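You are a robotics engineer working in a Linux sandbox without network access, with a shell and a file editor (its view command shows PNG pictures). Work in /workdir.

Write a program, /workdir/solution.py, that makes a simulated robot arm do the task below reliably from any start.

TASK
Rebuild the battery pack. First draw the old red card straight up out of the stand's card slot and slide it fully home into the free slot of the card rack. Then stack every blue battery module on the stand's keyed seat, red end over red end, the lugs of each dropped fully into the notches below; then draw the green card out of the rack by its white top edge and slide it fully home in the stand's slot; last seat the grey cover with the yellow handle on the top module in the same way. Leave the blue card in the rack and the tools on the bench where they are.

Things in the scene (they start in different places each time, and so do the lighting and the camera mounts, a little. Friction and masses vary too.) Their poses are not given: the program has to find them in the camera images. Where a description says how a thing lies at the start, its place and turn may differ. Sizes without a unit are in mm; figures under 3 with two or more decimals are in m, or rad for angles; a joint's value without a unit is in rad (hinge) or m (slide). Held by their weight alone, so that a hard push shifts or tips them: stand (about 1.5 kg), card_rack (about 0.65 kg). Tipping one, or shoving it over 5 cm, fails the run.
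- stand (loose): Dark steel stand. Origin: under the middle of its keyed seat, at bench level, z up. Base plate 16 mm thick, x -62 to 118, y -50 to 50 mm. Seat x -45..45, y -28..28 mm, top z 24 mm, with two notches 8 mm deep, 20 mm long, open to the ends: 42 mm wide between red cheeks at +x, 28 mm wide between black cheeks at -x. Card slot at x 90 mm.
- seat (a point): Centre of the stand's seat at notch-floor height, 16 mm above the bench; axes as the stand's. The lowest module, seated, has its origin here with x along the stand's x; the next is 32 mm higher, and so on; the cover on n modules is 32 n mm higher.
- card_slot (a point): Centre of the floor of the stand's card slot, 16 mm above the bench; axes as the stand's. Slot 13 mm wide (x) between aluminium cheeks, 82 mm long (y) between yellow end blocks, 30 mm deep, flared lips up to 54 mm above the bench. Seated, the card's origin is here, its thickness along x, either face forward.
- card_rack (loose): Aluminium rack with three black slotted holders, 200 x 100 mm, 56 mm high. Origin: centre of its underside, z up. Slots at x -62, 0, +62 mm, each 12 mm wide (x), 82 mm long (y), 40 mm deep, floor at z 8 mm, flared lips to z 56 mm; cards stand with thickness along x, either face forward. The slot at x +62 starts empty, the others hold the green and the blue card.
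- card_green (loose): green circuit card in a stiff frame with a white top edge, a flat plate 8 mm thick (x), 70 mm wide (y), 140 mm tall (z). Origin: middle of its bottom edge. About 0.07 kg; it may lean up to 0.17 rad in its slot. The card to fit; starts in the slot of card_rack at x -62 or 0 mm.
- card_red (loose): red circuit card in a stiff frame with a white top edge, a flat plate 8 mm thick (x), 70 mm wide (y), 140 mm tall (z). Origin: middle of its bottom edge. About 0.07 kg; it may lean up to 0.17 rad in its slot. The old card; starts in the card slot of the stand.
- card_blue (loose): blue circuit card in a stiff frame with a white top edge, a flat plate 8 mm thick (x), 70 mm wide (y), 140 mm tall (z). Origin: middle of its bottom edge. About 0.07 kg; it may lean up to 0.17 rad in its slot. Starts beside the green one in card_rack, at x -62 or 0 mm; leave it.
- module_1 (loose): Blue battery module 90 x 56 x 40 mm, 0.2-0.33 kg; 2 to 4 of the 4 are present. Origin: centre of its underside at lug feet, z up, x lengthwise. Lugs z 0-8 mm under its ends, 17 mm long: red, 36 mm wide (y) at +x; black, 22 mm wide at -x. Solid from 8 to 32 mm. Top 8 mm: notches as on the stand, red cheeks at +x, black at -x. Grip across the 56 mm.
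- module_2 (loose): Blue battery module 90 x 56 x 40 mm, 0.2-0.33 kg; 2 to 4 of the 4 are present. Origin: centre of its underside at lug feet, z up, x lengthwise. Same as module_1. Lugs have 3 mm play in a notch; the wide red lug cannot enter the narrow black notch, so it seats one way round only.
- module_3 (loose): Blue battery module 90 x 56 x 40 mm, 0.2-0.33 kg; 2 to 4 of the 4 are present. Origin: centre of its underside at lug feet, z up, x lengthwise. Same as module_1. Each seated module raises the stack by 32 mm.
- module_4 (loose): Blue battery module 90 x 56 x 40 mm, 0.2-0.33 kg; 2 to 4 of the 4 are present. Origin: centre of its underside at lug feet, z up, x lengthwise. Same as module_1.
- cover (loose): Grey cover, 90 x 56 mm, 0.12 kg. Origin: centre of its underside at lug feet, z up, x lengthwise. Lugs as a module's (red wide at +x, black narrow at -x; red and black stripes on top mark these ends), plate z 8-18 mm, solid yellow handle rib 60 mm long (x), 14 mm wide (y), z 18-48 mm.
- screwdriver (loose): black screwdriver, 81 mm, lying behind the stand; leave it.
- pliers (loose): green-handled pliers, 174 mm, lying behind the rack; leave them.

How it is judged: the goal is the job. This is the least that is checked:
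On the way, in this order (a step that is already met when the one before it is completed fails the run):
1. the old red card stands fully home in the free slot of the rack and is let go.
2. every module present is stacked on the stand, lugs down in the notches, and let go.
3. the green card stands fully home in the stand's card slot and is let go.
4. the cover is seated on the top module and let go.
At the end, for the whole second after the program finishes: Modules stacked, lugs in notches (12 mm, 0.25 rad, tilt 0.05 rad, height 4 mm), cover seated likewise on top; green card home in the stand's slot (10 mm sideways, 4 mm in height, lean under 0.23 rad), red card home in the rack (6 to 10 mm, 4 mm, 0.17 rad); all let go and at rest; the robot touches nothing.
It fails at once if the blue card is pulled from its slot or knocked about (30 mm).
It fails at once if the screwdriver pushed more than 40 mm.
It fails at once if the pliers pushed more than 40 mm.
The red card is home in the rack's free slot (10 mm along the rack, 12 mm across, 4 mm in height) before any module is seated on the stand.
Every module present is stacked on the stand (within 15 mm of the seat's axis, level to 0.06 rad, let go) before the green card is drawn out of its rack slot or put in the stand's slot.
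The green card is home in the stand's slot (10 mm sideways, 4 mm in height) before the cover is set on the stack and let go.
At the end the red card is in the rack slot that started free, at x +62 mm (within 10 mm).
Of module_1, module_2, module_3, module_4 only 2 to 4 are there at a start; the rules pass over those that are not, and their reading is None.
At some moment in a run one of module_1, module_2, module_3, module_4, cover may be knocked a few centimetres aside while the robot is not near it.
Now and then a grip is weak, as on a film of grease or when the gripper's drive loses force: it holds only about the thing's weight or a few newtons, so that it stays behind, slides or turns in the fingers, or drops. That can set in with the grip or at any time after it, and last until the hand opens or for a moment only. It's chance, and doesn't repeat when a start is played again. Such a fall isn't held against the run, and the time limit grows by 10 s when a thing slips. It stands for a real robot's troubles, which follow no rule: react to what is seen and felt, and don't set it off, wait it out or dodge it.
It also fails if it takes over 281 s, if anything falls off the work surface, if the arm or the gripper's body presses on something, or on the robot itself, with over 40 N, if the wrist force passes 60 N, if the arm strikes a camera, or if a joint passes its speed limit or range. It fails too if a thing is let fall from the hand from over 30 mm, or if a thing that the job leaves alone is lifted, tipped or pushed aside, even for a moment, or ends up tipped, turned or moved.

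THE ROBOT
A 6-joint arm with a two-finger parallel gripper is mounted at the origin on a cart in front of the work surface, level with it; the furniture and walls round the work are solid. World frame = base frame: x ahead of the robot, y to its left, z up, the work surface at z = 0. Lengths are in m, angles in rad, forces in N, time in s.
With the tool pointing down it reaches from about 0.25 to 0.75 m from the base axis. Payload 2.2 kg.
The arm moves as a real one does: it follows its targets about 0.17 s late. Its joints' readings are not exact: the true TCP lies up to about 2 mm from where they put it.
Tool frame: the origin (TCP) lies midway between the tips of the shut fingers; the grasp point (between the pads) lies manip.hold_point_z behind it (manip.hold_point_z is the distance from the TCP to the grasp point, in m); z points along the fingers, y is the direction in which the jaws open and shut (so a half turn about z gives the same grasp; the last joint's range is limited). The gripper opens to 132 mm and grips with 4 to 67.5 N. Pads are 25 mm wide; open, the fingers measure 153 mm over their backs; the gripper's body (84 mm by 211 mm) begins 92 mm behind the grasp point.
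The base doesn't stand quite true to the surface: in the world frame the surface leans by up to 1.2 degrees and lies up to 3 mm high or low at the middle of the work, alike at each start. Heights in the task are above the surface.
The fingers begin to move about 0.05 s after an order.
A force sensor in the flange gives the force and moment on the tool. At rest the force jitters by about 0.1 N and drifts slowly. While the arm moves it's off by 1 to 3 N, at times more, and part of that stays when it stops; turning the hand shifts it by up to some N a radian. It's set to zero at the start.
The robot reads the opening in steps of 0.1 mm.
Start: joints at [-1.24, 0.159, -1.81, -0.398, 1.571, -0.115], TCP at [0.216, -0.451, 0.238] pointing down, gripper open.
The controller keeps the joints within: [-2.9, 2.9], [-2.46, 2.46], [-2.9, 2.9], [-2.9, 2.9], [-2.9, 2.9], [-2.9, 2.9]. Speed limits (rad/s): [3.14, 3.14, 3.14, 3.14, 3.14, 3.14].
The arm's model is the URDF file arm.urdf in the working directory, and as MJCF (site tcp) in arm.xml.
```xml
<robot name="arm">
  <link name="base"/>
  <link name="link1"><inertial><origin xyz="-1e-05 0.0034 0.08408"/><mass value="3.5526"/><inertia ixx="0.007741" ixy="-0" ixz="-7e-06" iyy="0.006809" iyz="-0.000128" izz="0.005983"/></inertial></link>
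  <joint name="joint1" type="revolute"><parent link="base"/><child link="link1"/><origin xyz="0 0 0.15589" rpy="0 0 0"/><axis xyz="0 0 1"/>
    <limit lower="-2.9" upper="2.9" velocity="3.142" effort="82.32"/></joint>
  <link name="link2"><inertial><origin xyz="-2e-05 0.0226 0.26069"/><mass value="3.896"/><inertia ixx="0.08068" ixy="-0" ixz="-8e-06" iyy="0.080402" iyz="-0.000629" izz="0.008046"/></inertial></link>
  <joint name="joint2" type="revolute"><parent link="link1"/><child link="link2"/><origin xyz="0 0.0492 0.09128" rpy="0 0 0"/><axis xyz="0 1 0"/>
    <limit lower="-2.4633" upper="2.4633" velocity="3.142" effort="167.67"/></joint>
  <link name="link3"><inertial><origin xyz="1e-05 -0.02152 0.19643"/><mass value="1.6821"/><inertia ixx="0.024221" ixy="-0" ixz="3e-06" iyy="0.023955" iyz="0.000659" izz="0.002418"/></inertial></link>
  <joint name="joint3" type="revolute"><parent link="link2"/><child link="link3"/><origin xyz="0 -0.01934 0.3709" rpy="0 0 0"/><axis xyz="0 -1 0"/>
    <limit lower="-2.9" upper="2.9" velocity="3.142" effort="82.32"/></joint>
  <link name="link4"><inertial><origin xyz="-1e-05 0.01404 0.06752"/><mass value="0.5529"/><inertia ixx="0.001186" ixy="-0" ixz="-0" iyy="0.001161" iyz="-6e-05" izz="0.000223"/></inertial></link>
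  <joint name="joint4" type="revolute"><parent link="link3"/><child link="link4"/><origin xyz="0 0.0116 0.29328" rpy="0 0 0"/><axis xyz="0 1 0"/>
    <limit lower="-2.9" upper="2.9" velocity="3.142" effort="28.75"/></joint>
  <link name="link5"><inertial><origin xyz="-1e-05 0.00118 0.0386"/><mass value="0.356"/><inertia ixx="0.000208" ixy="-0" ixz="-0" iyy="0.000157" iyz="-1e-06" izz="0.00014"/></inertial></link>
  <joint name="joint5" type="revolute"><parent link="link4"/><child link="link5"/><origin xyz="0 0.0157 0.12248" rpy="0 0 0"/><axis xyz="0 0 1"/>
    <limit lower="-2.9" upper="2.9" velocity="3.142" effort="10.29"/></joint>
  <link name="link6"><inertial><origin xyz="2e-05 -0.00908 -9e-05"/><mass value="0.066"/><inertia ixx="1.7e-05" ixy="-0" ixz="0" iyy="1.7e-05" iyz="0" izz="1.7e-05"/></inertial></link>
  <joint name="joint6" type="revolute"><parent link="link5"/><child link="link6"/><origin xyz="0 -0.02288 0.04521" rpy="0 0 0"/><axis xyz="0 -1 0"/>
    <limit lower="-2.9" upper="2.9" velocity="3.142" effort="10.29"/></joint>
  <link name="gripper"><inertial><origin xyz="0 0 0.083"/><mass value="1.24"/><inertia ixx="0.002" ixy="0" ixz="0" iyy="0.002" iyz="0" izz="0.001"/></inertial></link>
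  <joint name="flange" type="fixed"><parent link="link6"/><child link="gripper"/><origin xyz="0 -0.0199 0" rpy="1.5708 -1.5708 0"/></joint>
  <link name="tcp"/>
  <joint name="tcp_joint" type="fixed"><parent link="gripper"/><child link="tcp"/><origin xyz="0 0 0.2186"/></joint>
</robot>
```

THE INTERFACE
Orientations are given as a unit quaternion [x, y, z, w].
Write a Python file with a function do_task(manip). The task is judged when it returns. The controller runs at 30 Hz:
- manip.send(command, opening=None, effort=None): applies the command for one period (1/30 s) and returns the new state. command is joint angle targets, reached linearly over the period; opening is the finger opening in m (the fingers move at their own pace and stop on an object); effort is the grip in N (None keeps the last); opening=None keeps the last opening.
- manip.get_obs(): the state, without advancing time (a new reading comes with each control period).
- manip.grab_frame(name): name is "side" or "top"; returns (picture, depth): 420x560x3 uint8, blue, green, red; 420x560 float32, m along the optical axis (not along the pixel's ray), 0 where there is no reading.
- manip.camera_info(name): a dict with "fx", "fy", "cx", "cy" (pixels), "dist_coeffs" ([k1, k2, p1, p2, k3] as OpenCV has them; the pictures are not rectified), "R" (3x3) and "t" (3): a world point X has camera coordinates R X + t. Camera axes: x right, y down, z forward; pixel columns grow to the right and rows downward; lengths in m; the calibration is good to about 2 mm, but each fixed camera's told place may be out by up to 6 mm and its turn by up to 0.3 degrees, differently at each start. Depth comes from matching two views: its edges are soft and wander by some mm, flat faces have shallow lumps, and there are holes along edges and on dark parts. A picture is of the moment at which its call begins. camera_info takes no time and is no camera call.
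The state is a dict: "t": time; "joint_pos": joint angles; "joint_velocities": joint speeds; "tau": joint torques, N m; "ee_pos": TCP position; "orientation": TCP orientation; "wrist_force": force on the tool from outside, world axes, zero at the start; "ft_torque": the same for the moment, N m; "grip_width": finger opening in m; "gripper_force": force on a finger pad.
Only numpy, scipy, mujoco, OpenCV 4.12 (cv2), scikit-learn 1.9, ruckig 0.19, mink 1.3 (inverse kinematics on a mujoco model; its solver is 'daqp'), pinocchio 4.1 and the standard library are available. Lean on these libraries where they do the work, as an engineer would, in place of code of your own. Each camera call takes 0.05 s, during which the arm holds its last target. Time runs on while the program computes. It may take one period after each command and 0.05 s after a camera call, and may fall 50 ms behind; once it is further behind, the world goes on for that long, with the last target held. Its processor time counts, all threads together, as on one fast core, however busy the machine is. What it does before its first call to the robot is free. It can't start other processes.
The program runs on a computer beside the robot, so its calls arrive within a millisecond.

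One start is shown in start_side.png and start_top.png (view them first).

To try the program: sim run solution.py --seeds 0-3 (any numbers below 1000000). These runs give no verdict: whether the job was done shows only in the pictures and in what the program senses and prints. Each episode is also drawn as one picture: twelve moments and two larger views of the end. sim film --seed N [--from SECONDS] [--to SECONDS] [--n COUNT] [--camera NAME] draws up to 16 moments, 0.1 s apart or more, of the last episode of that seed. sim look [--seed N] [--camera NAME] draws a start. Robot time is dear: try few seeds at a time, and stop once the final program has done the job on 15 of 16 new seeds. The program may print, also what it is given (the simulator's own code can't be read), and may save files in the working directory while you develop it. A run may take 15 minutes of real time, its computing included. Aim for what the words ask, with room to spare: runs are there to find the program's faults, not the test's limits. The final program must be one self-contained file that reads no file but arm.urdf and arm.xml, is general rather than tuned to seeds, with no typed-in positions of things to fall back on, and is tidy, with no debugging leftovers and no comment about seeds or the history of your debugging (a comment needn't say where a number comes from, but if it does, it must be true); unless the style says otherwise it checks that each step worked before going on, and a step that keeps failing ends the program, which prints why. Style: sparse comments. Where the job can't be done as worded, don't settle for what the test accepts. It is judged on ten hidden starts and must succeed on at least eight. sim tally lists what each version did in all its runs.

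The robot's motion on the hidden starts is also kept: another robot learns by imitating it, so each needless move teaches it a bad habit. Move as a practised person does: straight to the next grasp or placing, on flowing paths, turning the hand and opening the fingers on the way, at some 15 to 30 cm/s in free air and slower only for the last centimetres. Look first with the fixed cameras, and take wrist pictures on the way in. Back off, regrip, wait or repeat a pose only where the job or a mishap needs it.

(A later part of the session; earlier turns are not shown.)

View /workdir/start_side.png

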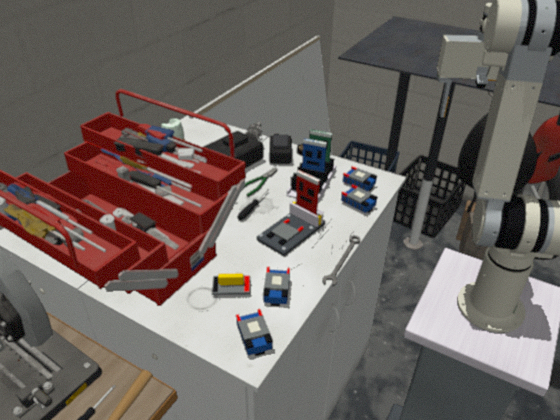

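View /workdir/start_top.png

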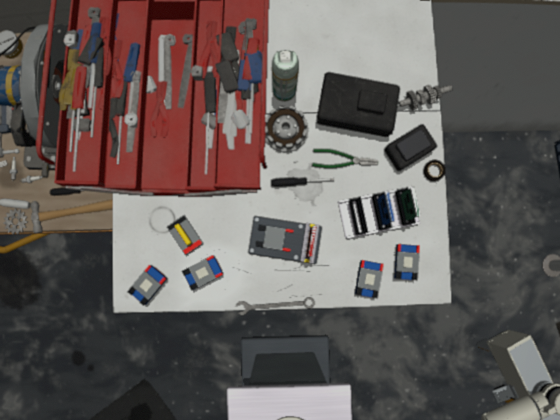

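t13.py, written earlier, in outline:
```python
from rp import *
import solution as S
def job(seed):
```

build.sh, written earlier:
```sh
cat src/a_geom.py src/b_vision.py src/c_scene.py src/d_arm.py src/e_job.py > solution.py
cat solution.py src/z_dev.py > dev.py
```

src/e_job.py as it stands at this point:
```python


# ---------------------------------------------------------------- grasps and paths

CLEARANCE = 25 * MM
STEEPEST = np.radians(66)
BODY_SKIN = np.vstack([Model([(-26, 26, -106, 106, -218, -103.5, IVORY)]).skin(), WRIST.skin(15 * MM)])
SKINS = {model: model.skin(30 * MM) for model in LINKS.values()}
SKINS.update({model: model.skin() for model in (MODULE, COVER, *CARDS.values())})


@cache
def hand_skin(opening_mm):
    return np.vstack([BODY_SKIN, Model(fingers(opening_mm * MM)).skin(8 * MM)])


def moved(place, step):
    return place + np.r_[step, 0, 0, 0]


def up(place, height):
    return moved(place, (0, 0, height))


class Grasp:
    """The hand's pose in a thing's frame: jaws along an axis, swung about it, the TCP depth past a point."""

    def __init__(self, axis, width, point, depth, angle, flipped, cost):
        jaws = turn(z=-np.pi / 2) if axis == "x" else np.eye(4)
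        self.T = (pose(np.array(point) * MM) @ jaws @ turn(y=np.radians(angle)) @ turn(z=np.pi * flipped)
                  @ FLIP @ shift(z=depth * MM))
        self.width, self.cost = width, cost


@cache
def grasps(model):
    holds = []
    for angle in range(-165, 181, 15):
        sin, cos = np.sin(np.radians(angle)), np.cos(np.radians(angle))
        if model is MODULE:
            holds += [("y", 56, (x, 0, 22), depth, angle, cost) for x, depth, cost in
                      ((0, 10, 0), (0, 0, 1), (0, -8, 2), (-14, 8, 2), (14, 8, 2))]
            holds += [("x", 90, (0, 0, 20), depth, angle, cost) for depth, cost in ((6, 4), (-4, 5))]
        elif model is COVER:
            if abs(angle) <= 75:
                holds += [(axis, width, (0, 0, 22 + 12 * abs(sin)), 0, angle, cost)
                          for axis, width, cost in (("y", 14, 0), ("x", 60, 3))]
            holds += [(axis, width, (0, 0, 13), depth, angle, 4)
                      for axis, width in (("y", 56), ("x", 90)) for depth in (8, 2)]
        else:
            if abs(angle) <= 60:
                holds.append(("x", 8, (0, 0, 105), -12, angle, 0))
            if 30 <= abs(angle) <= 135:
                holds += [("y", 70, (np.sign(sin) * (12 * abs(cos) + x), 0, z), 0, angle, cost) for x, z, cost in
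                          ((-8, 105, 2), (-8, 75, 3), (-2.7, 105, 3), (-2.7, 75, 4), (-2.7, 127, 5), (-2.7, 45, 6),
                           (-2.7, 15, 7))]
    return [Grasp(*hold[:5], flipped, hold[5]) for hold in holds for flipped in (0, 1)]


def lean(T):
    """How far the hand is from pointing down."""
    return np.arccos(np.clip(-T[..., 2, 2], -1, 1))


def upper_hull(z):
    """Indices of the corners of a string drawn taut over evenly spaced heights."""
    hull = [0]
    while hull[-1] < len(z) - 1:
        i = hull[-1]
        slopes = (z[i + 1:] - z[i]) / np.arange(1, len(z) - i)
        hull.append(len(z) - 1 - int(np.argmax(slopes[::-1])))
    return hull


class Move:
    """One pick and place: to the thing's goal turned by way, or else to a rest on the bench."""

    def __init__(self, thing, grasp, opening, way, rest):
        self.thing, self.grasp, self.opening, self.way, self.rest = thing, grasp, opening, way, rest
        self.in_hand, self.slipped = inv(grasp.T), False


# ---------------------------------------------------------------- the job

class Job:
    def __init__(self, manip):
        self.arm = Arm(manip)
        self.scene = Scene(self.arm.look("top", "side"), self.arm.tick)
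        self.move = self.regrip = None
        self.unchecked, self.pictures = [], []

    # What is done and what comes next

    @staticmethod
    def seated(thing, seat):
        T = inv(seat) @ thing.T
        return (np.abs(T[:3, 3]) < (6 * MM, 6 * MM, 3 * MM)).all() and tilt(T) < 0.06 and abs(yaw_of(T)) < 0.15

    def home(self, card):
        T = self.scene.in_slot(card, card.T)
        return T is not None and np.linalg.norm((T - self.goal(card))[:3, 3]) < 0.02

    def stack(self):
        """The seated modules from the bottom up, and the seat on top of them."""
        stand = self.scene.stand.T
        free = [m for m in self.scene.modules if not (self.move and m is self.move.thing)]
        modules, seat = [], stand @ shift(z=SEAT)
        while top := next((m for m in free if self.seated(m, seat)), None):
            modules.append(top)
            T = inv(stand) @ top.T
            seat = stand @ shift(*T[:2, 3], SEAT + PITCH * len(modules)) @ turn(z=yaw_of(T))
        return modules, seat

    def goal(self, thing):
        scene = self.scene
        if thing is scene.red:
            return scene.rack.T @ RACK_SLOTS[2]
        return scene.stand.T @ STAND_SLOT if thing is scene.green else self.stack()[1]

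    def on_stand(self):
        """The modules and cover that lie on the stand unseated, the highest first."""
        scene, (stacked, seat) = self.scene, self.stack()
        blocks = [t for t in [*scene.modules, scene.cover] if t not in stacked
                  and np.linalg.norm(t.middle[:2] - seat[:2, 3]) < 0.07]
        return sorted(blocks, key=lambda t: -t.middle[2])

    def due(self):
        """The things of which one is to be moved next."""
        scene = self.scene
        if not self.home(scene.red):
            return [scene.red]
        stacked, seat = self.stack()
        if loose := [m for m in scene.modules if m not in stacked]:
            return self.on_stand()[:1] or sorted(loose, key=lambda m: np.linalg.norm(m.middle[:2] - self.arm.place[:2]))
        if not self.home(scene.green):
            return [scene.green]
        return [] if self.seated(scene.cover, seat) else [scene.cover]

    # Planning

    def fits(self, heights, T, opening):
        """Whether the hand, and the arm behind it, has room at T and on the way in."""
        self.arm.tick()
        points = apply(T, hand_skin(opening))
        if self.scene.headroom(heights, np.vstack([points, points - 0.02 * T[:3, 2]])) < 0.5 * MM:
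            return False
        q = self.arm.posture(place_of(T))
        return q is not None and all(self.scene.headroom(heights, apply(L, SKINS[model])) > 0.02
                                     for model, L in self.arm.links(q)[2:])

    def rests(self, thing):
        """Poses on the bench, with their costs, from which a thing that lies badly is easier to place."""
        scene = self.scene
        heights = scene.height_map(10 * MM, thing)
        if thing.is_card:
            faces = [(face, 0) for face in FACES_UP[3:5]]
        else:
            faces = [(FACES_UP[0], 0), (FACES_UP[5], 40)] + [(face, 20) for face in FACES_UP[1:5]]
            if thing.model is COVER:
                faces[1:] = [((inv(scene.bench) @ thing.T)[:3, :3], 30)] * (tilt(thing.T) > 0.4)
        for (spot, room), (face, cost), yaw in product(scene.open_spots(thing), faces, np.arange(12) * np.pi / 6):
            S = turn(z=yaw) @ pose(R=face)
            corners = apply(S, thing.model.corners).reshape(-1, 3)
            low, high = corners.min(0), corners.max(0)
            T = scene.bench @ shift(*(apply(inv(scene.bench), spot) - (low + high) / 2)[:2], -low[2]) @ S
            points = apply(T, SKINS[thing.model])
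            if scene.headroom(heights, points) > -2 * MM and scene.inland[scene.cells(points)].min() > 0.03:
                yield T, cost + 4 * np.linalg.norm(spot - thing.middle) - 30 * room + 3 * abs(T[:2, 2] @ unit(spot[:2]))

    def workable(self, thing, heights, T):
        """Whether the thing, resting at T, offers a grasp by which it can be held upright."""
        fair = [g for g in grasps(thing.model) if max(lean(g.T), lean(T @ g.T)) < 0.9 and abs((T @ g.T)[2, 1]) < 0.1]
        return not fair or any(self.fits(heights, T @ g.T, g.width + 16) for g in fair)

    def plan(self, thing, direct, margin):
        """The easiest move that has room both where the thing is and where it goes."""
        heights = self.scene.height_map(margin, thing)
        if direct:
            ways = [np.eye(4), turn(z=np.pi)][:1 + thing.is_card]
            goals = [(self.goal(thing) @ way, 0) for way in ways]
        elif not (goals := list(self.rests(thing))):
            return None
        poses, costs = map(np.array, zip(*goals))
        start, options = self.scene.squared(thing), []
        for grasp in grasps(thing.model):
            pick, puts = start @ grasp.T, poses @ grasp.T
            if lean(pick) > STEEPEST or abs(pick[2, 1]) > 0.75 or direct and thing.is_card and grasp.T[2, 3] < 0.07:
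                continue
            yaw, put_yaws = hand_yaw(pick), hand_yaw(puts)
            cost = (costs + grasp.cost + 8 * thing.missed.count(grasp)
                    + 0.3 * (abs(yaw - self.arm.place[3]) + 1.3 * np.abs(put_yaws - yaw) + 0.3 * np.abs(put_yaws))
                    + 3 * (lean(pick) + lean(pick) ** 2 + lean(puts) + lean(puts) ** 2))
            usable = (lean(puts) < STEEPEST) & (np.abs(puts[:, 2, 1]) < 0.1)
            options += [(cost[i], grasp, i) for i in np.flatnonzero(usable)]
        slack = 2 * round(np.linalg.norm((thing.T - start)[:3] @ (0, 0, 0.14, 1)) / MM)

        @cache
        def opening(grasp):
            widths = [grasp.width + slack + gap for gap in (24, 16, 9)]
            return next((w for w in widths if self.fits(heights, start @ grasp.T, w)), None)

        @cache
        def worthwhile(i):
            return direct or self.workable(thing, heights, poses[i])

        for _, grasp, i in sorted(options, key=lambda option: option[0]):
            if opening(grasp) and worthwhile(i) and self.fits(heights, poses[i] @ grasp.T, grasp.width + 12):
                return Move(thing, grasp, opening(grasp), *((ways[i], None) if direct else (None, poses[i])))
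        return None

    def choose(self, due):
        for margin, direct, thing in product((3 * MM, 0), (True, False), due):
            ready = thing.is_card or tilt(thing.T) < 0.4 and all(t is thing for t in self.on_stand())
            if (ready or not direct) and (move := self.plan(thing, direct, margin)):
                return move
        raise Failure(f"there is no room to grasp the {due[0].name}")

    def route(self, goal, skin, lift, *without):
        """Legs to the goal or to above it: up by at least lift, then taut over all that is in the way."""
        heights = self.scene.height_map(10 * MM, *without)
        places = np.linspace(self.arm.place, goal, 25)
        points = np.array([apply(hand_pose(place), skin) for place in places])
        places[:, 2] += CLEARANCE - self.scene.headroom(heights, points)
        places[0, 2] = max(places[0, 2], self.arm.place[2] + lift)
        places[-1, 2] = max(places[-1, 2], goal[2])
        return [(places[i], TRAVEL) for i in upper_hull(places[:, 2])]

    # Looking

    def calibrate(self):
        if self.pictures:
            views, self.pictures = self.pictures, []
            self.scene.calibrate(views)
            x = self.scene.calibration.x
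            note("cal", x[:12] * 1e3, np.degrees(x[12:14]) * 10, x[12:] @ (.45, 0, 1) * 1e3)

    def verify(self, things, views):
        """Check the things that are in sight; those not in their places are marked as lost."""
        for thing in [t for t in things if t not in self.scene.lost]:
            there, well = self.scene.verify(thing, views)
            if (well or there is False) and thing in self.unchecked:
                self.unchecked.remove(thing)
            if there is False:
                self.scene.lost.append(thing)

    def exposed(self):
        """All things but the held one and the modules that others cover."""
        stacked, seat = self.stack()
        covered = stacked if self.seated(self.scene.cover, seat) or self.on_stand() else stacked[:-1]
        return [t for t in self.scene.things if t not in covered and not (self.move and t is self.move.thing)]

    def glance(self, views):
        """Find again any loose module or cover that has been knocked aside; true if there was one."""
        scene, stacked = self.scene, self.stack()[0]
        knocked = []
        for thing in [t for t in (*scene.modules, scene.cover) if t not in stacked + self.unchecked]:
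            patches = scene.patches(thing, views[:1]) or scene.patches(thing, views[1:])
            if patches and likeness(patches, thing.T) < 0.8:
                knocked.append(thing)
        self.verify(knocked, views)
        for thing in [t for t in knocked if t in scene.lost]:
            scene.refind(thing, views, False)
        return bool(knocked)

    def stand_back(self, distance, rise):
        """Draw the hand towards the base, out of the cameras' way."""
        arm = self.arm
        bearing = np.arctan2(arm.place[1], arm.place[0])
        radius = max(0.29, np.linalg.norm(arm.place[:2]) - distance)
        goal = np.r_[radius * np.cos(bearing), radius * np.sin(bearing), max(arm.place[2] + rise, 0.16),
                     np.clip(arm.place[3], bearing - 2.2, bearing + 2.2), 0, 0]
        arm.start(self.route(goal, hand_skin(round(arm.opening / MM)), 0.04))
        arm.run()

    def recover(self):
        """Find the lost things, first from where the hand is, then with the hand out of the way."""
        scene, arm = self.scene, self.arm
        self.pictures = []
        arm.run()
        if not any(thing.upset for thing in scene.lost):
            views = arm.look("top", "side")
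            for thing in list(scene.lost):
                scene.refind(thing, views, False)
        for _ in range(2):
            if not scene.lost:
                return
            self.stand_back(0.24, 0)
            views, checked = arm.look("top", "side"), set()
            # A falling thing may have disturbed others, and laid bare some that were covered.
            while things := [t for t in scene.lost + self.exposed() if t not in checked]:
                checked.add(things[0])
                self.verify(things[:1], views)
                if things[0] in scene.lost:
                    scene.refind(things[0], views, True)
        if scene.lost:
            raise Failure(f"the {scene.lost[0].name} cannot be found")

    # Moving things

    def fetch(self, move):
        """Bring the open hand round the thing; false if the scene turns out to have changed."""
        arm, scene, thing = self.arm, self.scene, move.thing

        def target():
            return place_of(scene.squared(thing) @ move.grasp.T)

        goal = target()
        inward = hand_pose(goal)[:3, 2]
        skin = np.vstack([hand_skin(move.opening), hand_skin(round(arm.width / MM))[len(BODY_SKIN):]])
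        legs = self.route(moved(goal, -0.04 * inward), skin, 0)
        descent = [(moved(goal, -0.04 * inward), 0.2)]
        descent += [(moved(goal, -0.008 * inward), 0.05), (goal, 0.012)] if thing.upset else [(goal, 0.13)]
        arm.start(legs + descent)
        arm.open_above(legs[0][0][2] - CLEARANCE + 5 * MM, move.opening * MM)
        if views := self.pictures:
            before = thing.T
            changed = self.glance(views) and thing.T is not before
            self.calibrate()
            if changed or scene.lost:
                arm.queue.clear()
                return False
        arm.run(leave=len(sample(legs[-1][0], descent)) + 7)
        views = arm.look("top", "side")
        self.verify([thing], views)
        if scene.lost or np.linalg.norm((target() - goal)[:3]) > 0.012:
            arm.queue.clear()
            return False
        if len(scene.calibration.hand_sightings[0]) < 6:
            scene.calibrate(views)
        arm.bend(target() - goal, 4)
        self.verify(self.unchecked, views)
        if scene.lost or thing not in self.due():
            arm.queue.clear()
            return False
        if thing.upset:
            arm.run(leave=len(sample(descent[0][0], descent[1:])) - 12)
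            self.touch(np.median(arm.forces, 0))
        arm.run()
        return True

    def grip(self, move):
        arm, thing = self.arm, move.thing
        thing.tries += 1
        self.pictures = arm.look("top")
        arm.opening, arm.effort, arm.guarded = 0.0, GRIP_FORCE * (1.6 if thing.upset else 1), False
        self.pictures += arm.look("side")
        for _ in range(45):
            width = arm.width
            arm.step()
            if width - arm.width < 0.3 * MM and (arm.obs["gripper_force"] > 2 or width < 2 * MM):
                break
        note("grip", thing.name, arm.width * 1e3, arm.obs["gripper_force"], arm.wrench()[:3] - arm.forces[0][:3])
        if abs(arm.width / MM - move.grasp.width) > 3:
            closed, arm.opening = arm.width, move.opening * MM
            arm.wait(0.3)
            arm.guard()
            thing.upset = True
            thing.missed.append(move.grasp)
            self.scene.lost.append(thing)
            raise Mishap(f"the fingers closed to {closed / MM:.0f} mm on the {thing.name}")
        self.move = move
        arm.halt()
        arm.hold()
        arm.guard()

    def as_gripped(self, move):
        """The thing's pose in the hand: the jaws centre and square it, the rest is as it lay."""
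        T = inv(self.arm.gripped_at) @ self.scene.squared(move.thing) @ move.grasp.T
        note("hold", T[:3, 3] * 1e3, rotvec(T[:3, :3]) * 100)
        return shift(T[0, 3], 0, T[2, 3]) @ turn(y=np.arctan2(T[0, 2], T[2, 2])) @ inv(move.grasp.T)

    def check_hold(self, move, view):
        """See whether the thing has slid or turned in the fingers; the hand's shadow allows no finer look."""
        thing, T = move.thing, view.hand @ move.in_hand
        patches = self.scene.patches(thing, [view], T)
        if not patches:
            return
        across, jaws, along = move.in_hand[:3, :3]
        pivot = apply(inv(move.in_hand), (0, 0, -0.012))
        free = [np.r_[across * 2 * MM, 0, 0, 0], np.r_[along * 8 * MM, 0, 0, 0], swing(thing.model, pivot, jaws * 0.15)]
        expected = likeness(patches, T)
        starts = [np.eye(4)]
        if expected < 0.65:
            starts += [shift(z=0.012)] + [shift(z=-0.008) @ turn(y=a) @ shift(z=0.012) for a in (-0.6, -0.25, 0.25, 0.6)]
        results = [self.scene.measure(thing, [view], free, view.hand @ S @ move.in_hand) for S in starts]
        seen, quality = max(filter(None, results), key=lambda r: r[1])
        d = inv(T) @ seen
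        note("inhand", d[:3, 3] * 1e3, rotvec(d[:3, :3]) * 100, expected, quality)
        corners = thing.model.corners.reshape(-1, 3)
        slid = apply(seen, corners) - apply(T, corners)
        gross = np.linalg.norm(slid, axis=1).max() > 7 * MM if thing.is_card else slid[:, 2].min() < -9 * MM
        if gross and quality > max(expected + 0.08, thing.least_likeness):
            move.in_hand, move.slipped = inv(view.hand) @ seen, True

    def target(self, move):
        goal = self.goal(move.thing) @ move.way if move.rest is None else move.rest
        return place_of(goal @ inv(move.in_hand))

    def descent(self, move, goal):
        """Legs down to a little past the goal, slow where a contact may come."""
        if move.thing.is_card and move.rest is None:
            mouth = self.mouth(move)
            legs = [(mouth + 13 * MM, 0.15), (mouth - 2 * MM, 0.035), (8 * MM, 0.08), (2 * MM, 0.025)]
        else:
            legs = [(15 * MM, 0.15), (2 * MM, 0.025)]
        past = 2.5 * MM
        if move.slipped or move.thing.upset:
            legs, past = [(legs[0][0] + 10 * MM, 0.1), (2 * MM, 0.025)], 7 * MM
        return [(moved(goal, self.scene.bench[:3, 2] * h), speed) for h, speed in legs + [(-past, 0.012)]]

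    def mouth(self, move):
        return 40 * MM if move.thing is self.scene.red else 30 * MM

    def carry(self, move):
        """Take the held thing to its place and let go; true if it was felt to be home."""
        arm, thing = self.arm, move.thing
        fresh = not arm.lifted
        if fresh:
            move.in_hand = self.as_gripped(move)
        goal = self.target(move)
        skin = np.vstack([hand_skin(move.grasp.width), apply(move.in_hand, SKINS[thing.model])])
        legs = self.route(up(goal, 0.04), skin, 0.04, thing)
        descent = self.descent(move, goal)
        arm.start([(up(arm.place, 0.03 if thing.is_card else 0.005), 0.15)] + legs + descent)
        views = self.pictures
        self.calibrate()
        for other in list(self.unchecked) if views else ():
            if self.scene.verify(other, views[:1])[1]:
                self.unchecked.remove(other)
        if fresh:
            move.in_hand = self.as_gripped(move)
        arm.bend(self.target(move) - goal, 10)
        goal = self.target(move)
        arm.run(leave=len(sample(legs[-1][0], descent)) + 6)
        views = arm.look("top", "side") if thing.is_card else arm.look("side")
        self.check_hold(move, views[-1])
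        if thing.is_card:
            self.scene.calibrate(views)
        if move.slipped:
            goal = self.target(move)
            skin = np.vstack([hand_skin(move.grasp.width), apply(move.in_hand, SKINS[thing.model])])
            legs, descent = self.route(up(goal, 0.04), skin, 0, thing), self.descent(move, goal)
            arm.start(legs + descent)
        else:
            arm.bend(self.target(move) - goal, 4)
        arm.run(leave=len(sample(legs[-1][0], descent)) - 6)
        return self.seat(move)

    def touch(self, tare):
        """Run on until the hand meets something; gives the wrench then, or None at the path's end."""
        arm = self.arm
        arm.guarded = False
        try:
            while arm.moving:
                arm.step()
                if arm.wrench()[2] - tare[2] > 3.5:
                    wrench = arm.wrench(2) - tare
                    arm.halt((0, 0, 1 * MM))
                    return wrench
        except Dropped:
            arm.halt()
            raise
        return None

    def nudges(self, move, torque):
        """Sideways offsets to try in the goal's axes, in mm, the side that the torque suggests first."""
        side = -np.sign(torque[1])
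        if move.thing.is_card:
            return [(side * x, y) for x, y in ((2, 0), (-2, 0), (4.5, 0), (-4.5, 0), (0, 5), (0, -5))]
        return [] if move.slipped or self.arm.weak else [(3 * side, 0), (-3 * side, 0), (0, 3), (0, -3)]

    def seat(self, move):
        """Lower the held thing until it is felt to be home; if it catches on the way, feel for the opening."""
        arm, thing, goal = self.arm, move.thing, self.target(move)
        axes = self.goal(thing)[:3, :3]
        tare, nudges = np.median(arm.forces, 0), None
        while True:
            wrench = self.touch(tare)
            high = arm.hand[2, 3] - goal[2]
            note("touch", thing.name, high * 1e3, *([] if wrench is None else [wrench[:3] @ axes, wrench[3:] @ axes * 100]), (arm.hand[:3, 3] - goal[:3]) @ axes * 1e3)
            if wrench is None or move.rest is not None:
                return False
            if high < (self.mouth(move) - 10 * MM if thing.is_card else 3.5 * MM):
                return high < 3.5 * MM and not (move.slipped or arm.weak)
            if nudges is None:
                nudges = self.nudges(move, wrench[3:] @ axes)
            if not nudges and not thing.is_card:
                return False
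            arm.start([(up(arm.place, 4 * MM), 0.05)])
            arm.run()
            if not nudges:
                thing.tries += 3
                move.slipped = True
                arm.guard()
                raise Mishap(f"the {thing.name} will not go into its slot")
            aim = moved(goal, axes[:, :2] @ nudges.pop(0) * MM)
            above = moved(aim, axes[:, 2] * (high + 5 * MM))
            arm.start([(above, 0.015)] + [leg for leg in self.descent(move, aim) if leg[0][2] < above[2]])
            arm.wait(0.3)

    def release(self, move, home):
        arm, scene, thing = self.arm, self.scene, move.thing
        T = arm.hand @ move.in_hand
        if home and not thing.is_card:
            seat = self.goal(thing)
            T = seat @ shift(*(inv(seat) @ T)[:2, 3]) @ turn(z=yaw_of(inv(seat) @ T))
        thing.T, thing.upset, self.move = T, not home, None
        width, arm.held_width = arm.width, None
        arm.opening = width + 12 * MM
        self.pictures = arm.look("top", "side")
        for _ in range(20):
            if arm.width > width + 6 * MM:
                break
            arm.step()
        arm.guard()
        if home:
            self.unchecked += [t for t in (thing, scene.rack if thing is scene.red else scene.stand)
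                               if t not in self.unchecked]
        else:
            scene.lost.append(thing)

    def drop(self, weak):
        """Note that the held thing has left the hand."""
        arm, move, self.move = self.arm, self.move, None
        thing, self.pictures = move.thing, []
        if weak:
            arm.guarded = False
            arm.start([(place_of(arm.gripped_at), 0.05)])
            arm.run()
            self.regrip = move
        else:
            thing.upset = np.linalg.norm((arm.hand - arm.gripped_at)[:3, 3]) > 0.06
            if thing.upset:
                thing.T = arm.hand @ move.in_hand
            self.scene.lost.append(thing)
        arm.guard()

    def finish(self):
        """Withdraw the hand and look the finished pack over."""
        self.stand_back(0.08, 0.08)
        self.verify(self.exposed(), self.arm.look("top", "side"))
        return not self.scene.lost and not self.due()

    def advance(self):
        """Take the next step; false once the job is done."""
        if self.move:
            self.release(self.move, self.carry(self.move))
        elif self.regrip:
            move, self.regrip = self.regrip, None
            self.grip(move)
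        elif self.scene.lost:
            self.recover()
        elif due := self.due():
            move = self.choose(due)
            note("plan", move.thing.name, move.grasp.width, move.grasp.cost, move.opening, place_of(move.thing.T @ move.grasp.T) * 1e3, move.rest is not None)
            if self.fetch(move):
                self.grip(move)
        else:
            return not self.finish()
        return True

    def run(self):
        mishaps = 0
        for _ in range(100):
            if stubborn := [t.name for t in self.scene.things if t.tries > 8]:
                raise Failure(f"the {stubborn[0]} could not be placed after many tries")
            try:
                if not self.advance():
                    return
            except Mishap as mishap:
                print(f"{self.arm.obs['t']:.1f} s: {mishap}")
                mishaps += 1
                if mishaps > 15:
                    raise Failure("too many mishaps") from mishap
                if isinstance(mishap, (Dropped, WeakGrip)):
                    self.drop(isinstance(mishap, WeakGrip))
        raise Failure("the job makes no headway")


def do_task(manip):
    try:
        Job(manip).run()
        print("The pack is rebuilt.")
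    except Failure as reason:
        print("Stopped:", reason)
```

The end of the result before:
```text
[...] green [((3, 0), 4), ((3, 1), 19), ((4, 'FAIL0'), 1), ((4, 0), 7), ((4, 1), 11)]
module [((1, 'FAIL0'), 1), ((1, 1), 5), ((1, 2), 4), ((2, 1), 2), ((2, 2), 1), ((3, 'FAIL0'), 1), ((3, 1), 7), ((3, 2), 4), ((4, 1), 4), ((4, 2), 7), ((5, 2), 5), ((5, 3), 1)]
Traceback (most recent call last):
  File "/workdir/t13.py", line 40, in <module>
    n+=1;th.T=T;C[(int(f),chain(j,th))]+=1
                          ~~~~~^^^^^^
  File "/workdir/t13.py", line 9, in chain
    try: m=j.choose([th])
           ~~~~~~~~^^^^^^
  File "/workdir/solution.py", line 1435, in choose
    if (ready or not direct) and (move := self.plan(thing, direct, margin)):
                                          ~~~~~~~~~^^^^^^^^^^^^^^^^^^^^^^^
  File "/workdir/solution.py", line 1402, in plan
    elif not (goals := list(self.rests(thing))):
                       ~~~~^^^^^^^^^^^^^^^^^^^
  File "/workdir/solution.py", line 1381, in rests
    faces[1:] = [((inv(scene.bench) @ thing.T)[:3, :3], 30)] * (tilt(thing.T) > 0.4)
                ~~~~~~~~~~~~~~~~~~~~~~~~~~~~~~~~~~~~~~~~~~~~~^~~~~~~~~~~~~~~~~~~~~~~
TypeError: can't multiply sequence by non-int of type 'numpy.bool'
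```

```bash
cd /workdir; sed -i 's/\] \* (tilt(thing.T) > 0.4)/] if tilt(thing.T) > 0.4 else []/' src/e_job.py; sh build.sh; cat > t14.py <<'E'
from t13 import *
def why(j,th):
    sc=j.scene;H=sc.height_map(0,th);G=[g for g in grasps(th.model) if lean(th.T@g.T)<STEEPEST and abs((th.T@g.T)[2,1])<.75]
    room=[g for g in G if sc.headroom(H,apply(th.T@g.T,hand_skin(g.width+9)))>.0005]
    ok=[g for g in room if j.fits(H,th.T@g.T,g.width+9)];R=list(j.rests(th))
    put=[g for g in grasps(th.model) if g.width==70 and lean(g.T)<STEEPEST and g.T[2,3]>.07 and j.fits(H,j.goal(th)@g.T,82)] if th.is_card else []
    print(th.middle*1e3,'room',len(room),'ok',len(ok),'spots',[int(r*1e3) for _,r in sc.open_spots(th)],'rests',len(R),'workable',sum(j.workable(th,H,T) for T,_ in R),'put',len(put))
rng=np.random.default_rng(0)
j,V=job(8);sc=j.scene;sc.lost=[sc.red];sc.refind(sc.red,V[-2:],True);why(j,sc.red)
for seed in (4,5,6,7,8,9,10):
    j,V=job(seed);sc=j.scene;th=sc.red
    a,b=th.middle,j.goal(th)[:3,3];H=sc.height_map(.002,th);n=0
    while n<6:
        f=rng.integers(3,5);R=FACES_UP[f]
        Q=turn(z=rng.uniform(0,6.3))@pose(R=R);c=apply(Q,th.model.corners).reshape(-1,3);p=a+(b-a)*rng.random()+rng.normal(size=3)*.05
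        T=sc.bench@shift(*(p-(c.min(0)+c.max(0))/2)[:2],-c[:,2].min())@Q;P=apply(T,SKINS[th.model])
        if sc.headroom(H,P)<-.002 or sc.inland[sc.cells(P)].min()<.005: continue
        n+=1;th.T=T
        if isinstance(chain(j,th),str): print(seed,end=' ');why(j,th)
E
OMP_NUM_THREADS=1 python t14.py
```

```text
[631.5 -26.5   6.4] room 8 ok 7 spots [77, 70, 61, 57, 55] rests 4 workable 0 put 39
6 [560.8 -98.2   4.7] room 0 ok 0 spots [70, 66, 63, 59, 56] rests 4 workable 4 put 39
7 [591.2  42.8   3.3] room 13 ok 13 spots [71, 58, 58, 47, 46] rests 0 workable 0 put 29
7 [578.7  -7.5   3.3] room 8 ok 7 spots [71, 58, 58, 47, 46] rests 0 workable 0 put 29
7 [601.8 -15.8   3.7] room 30 ok 30 spots [71, 58, 58, 47, 46] rests 0 workable 0 put 29
7 [603.3 -49.8   3.8] room 4 ok 0 spots [71, 58, 58, 47, 46] rests 0 workable 0 put 29
7 [599.2  23.4   3.5] room 15 ok 15 spots [71, 58, 58, 47, 46] rests 0 workable 0 put 29
8 [ 450.2 -123.     4.2] room 70 ok 15 spots [77, 70, 61, 57, 55] rests 4 workable 0 put 39
8 [ 709.4 -148.1    7.8] room 24 ok 22 spots [77, 70, 61, 57, 55] rests 4 workable 0 put 39
8 [ 459.1 -111.6    4.3] room 54 ok 12 spots [77, 70, 61, 57, 55] rests 4 workable 0 put 39
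8 [ 498.8 -140.2    4.9] room 6 ok 6 spots [77, 70, 61, 57, 55] rests 4 workable 0 put 39
8 [ 447.3 -132.     4.2] room 64 ok 27 spots [77, 70, 61, 57, 55] rests 4 workable 0 put 39
10 [ 666.5 -165.5    4.5] room 27 ok 6 spots [66, 59, 58, 53, 53] rests 0 workable 0 put 46
10 [ 653.6 -152.6    4.3] room 58 ok 17 spots [66, 59, 58, 53, 53] rests 0 workable 0 put 46
10 [ 679.4 -165.1    4.7] room 24 ok 5 spots [66, 59, 58, 53, 53] rests 0 workable 0 put 46
10 [ 472.9 -142.6    1.6] room 20 ok 6 spots [66, 59, 58, 53, 53] rests 0 workable 0 put 46
10 [ 697.4 -155.     4.9] room 44 ok 10 spots [66, 59, 58, 53, 53] rests 0 workable 0 put 46
```

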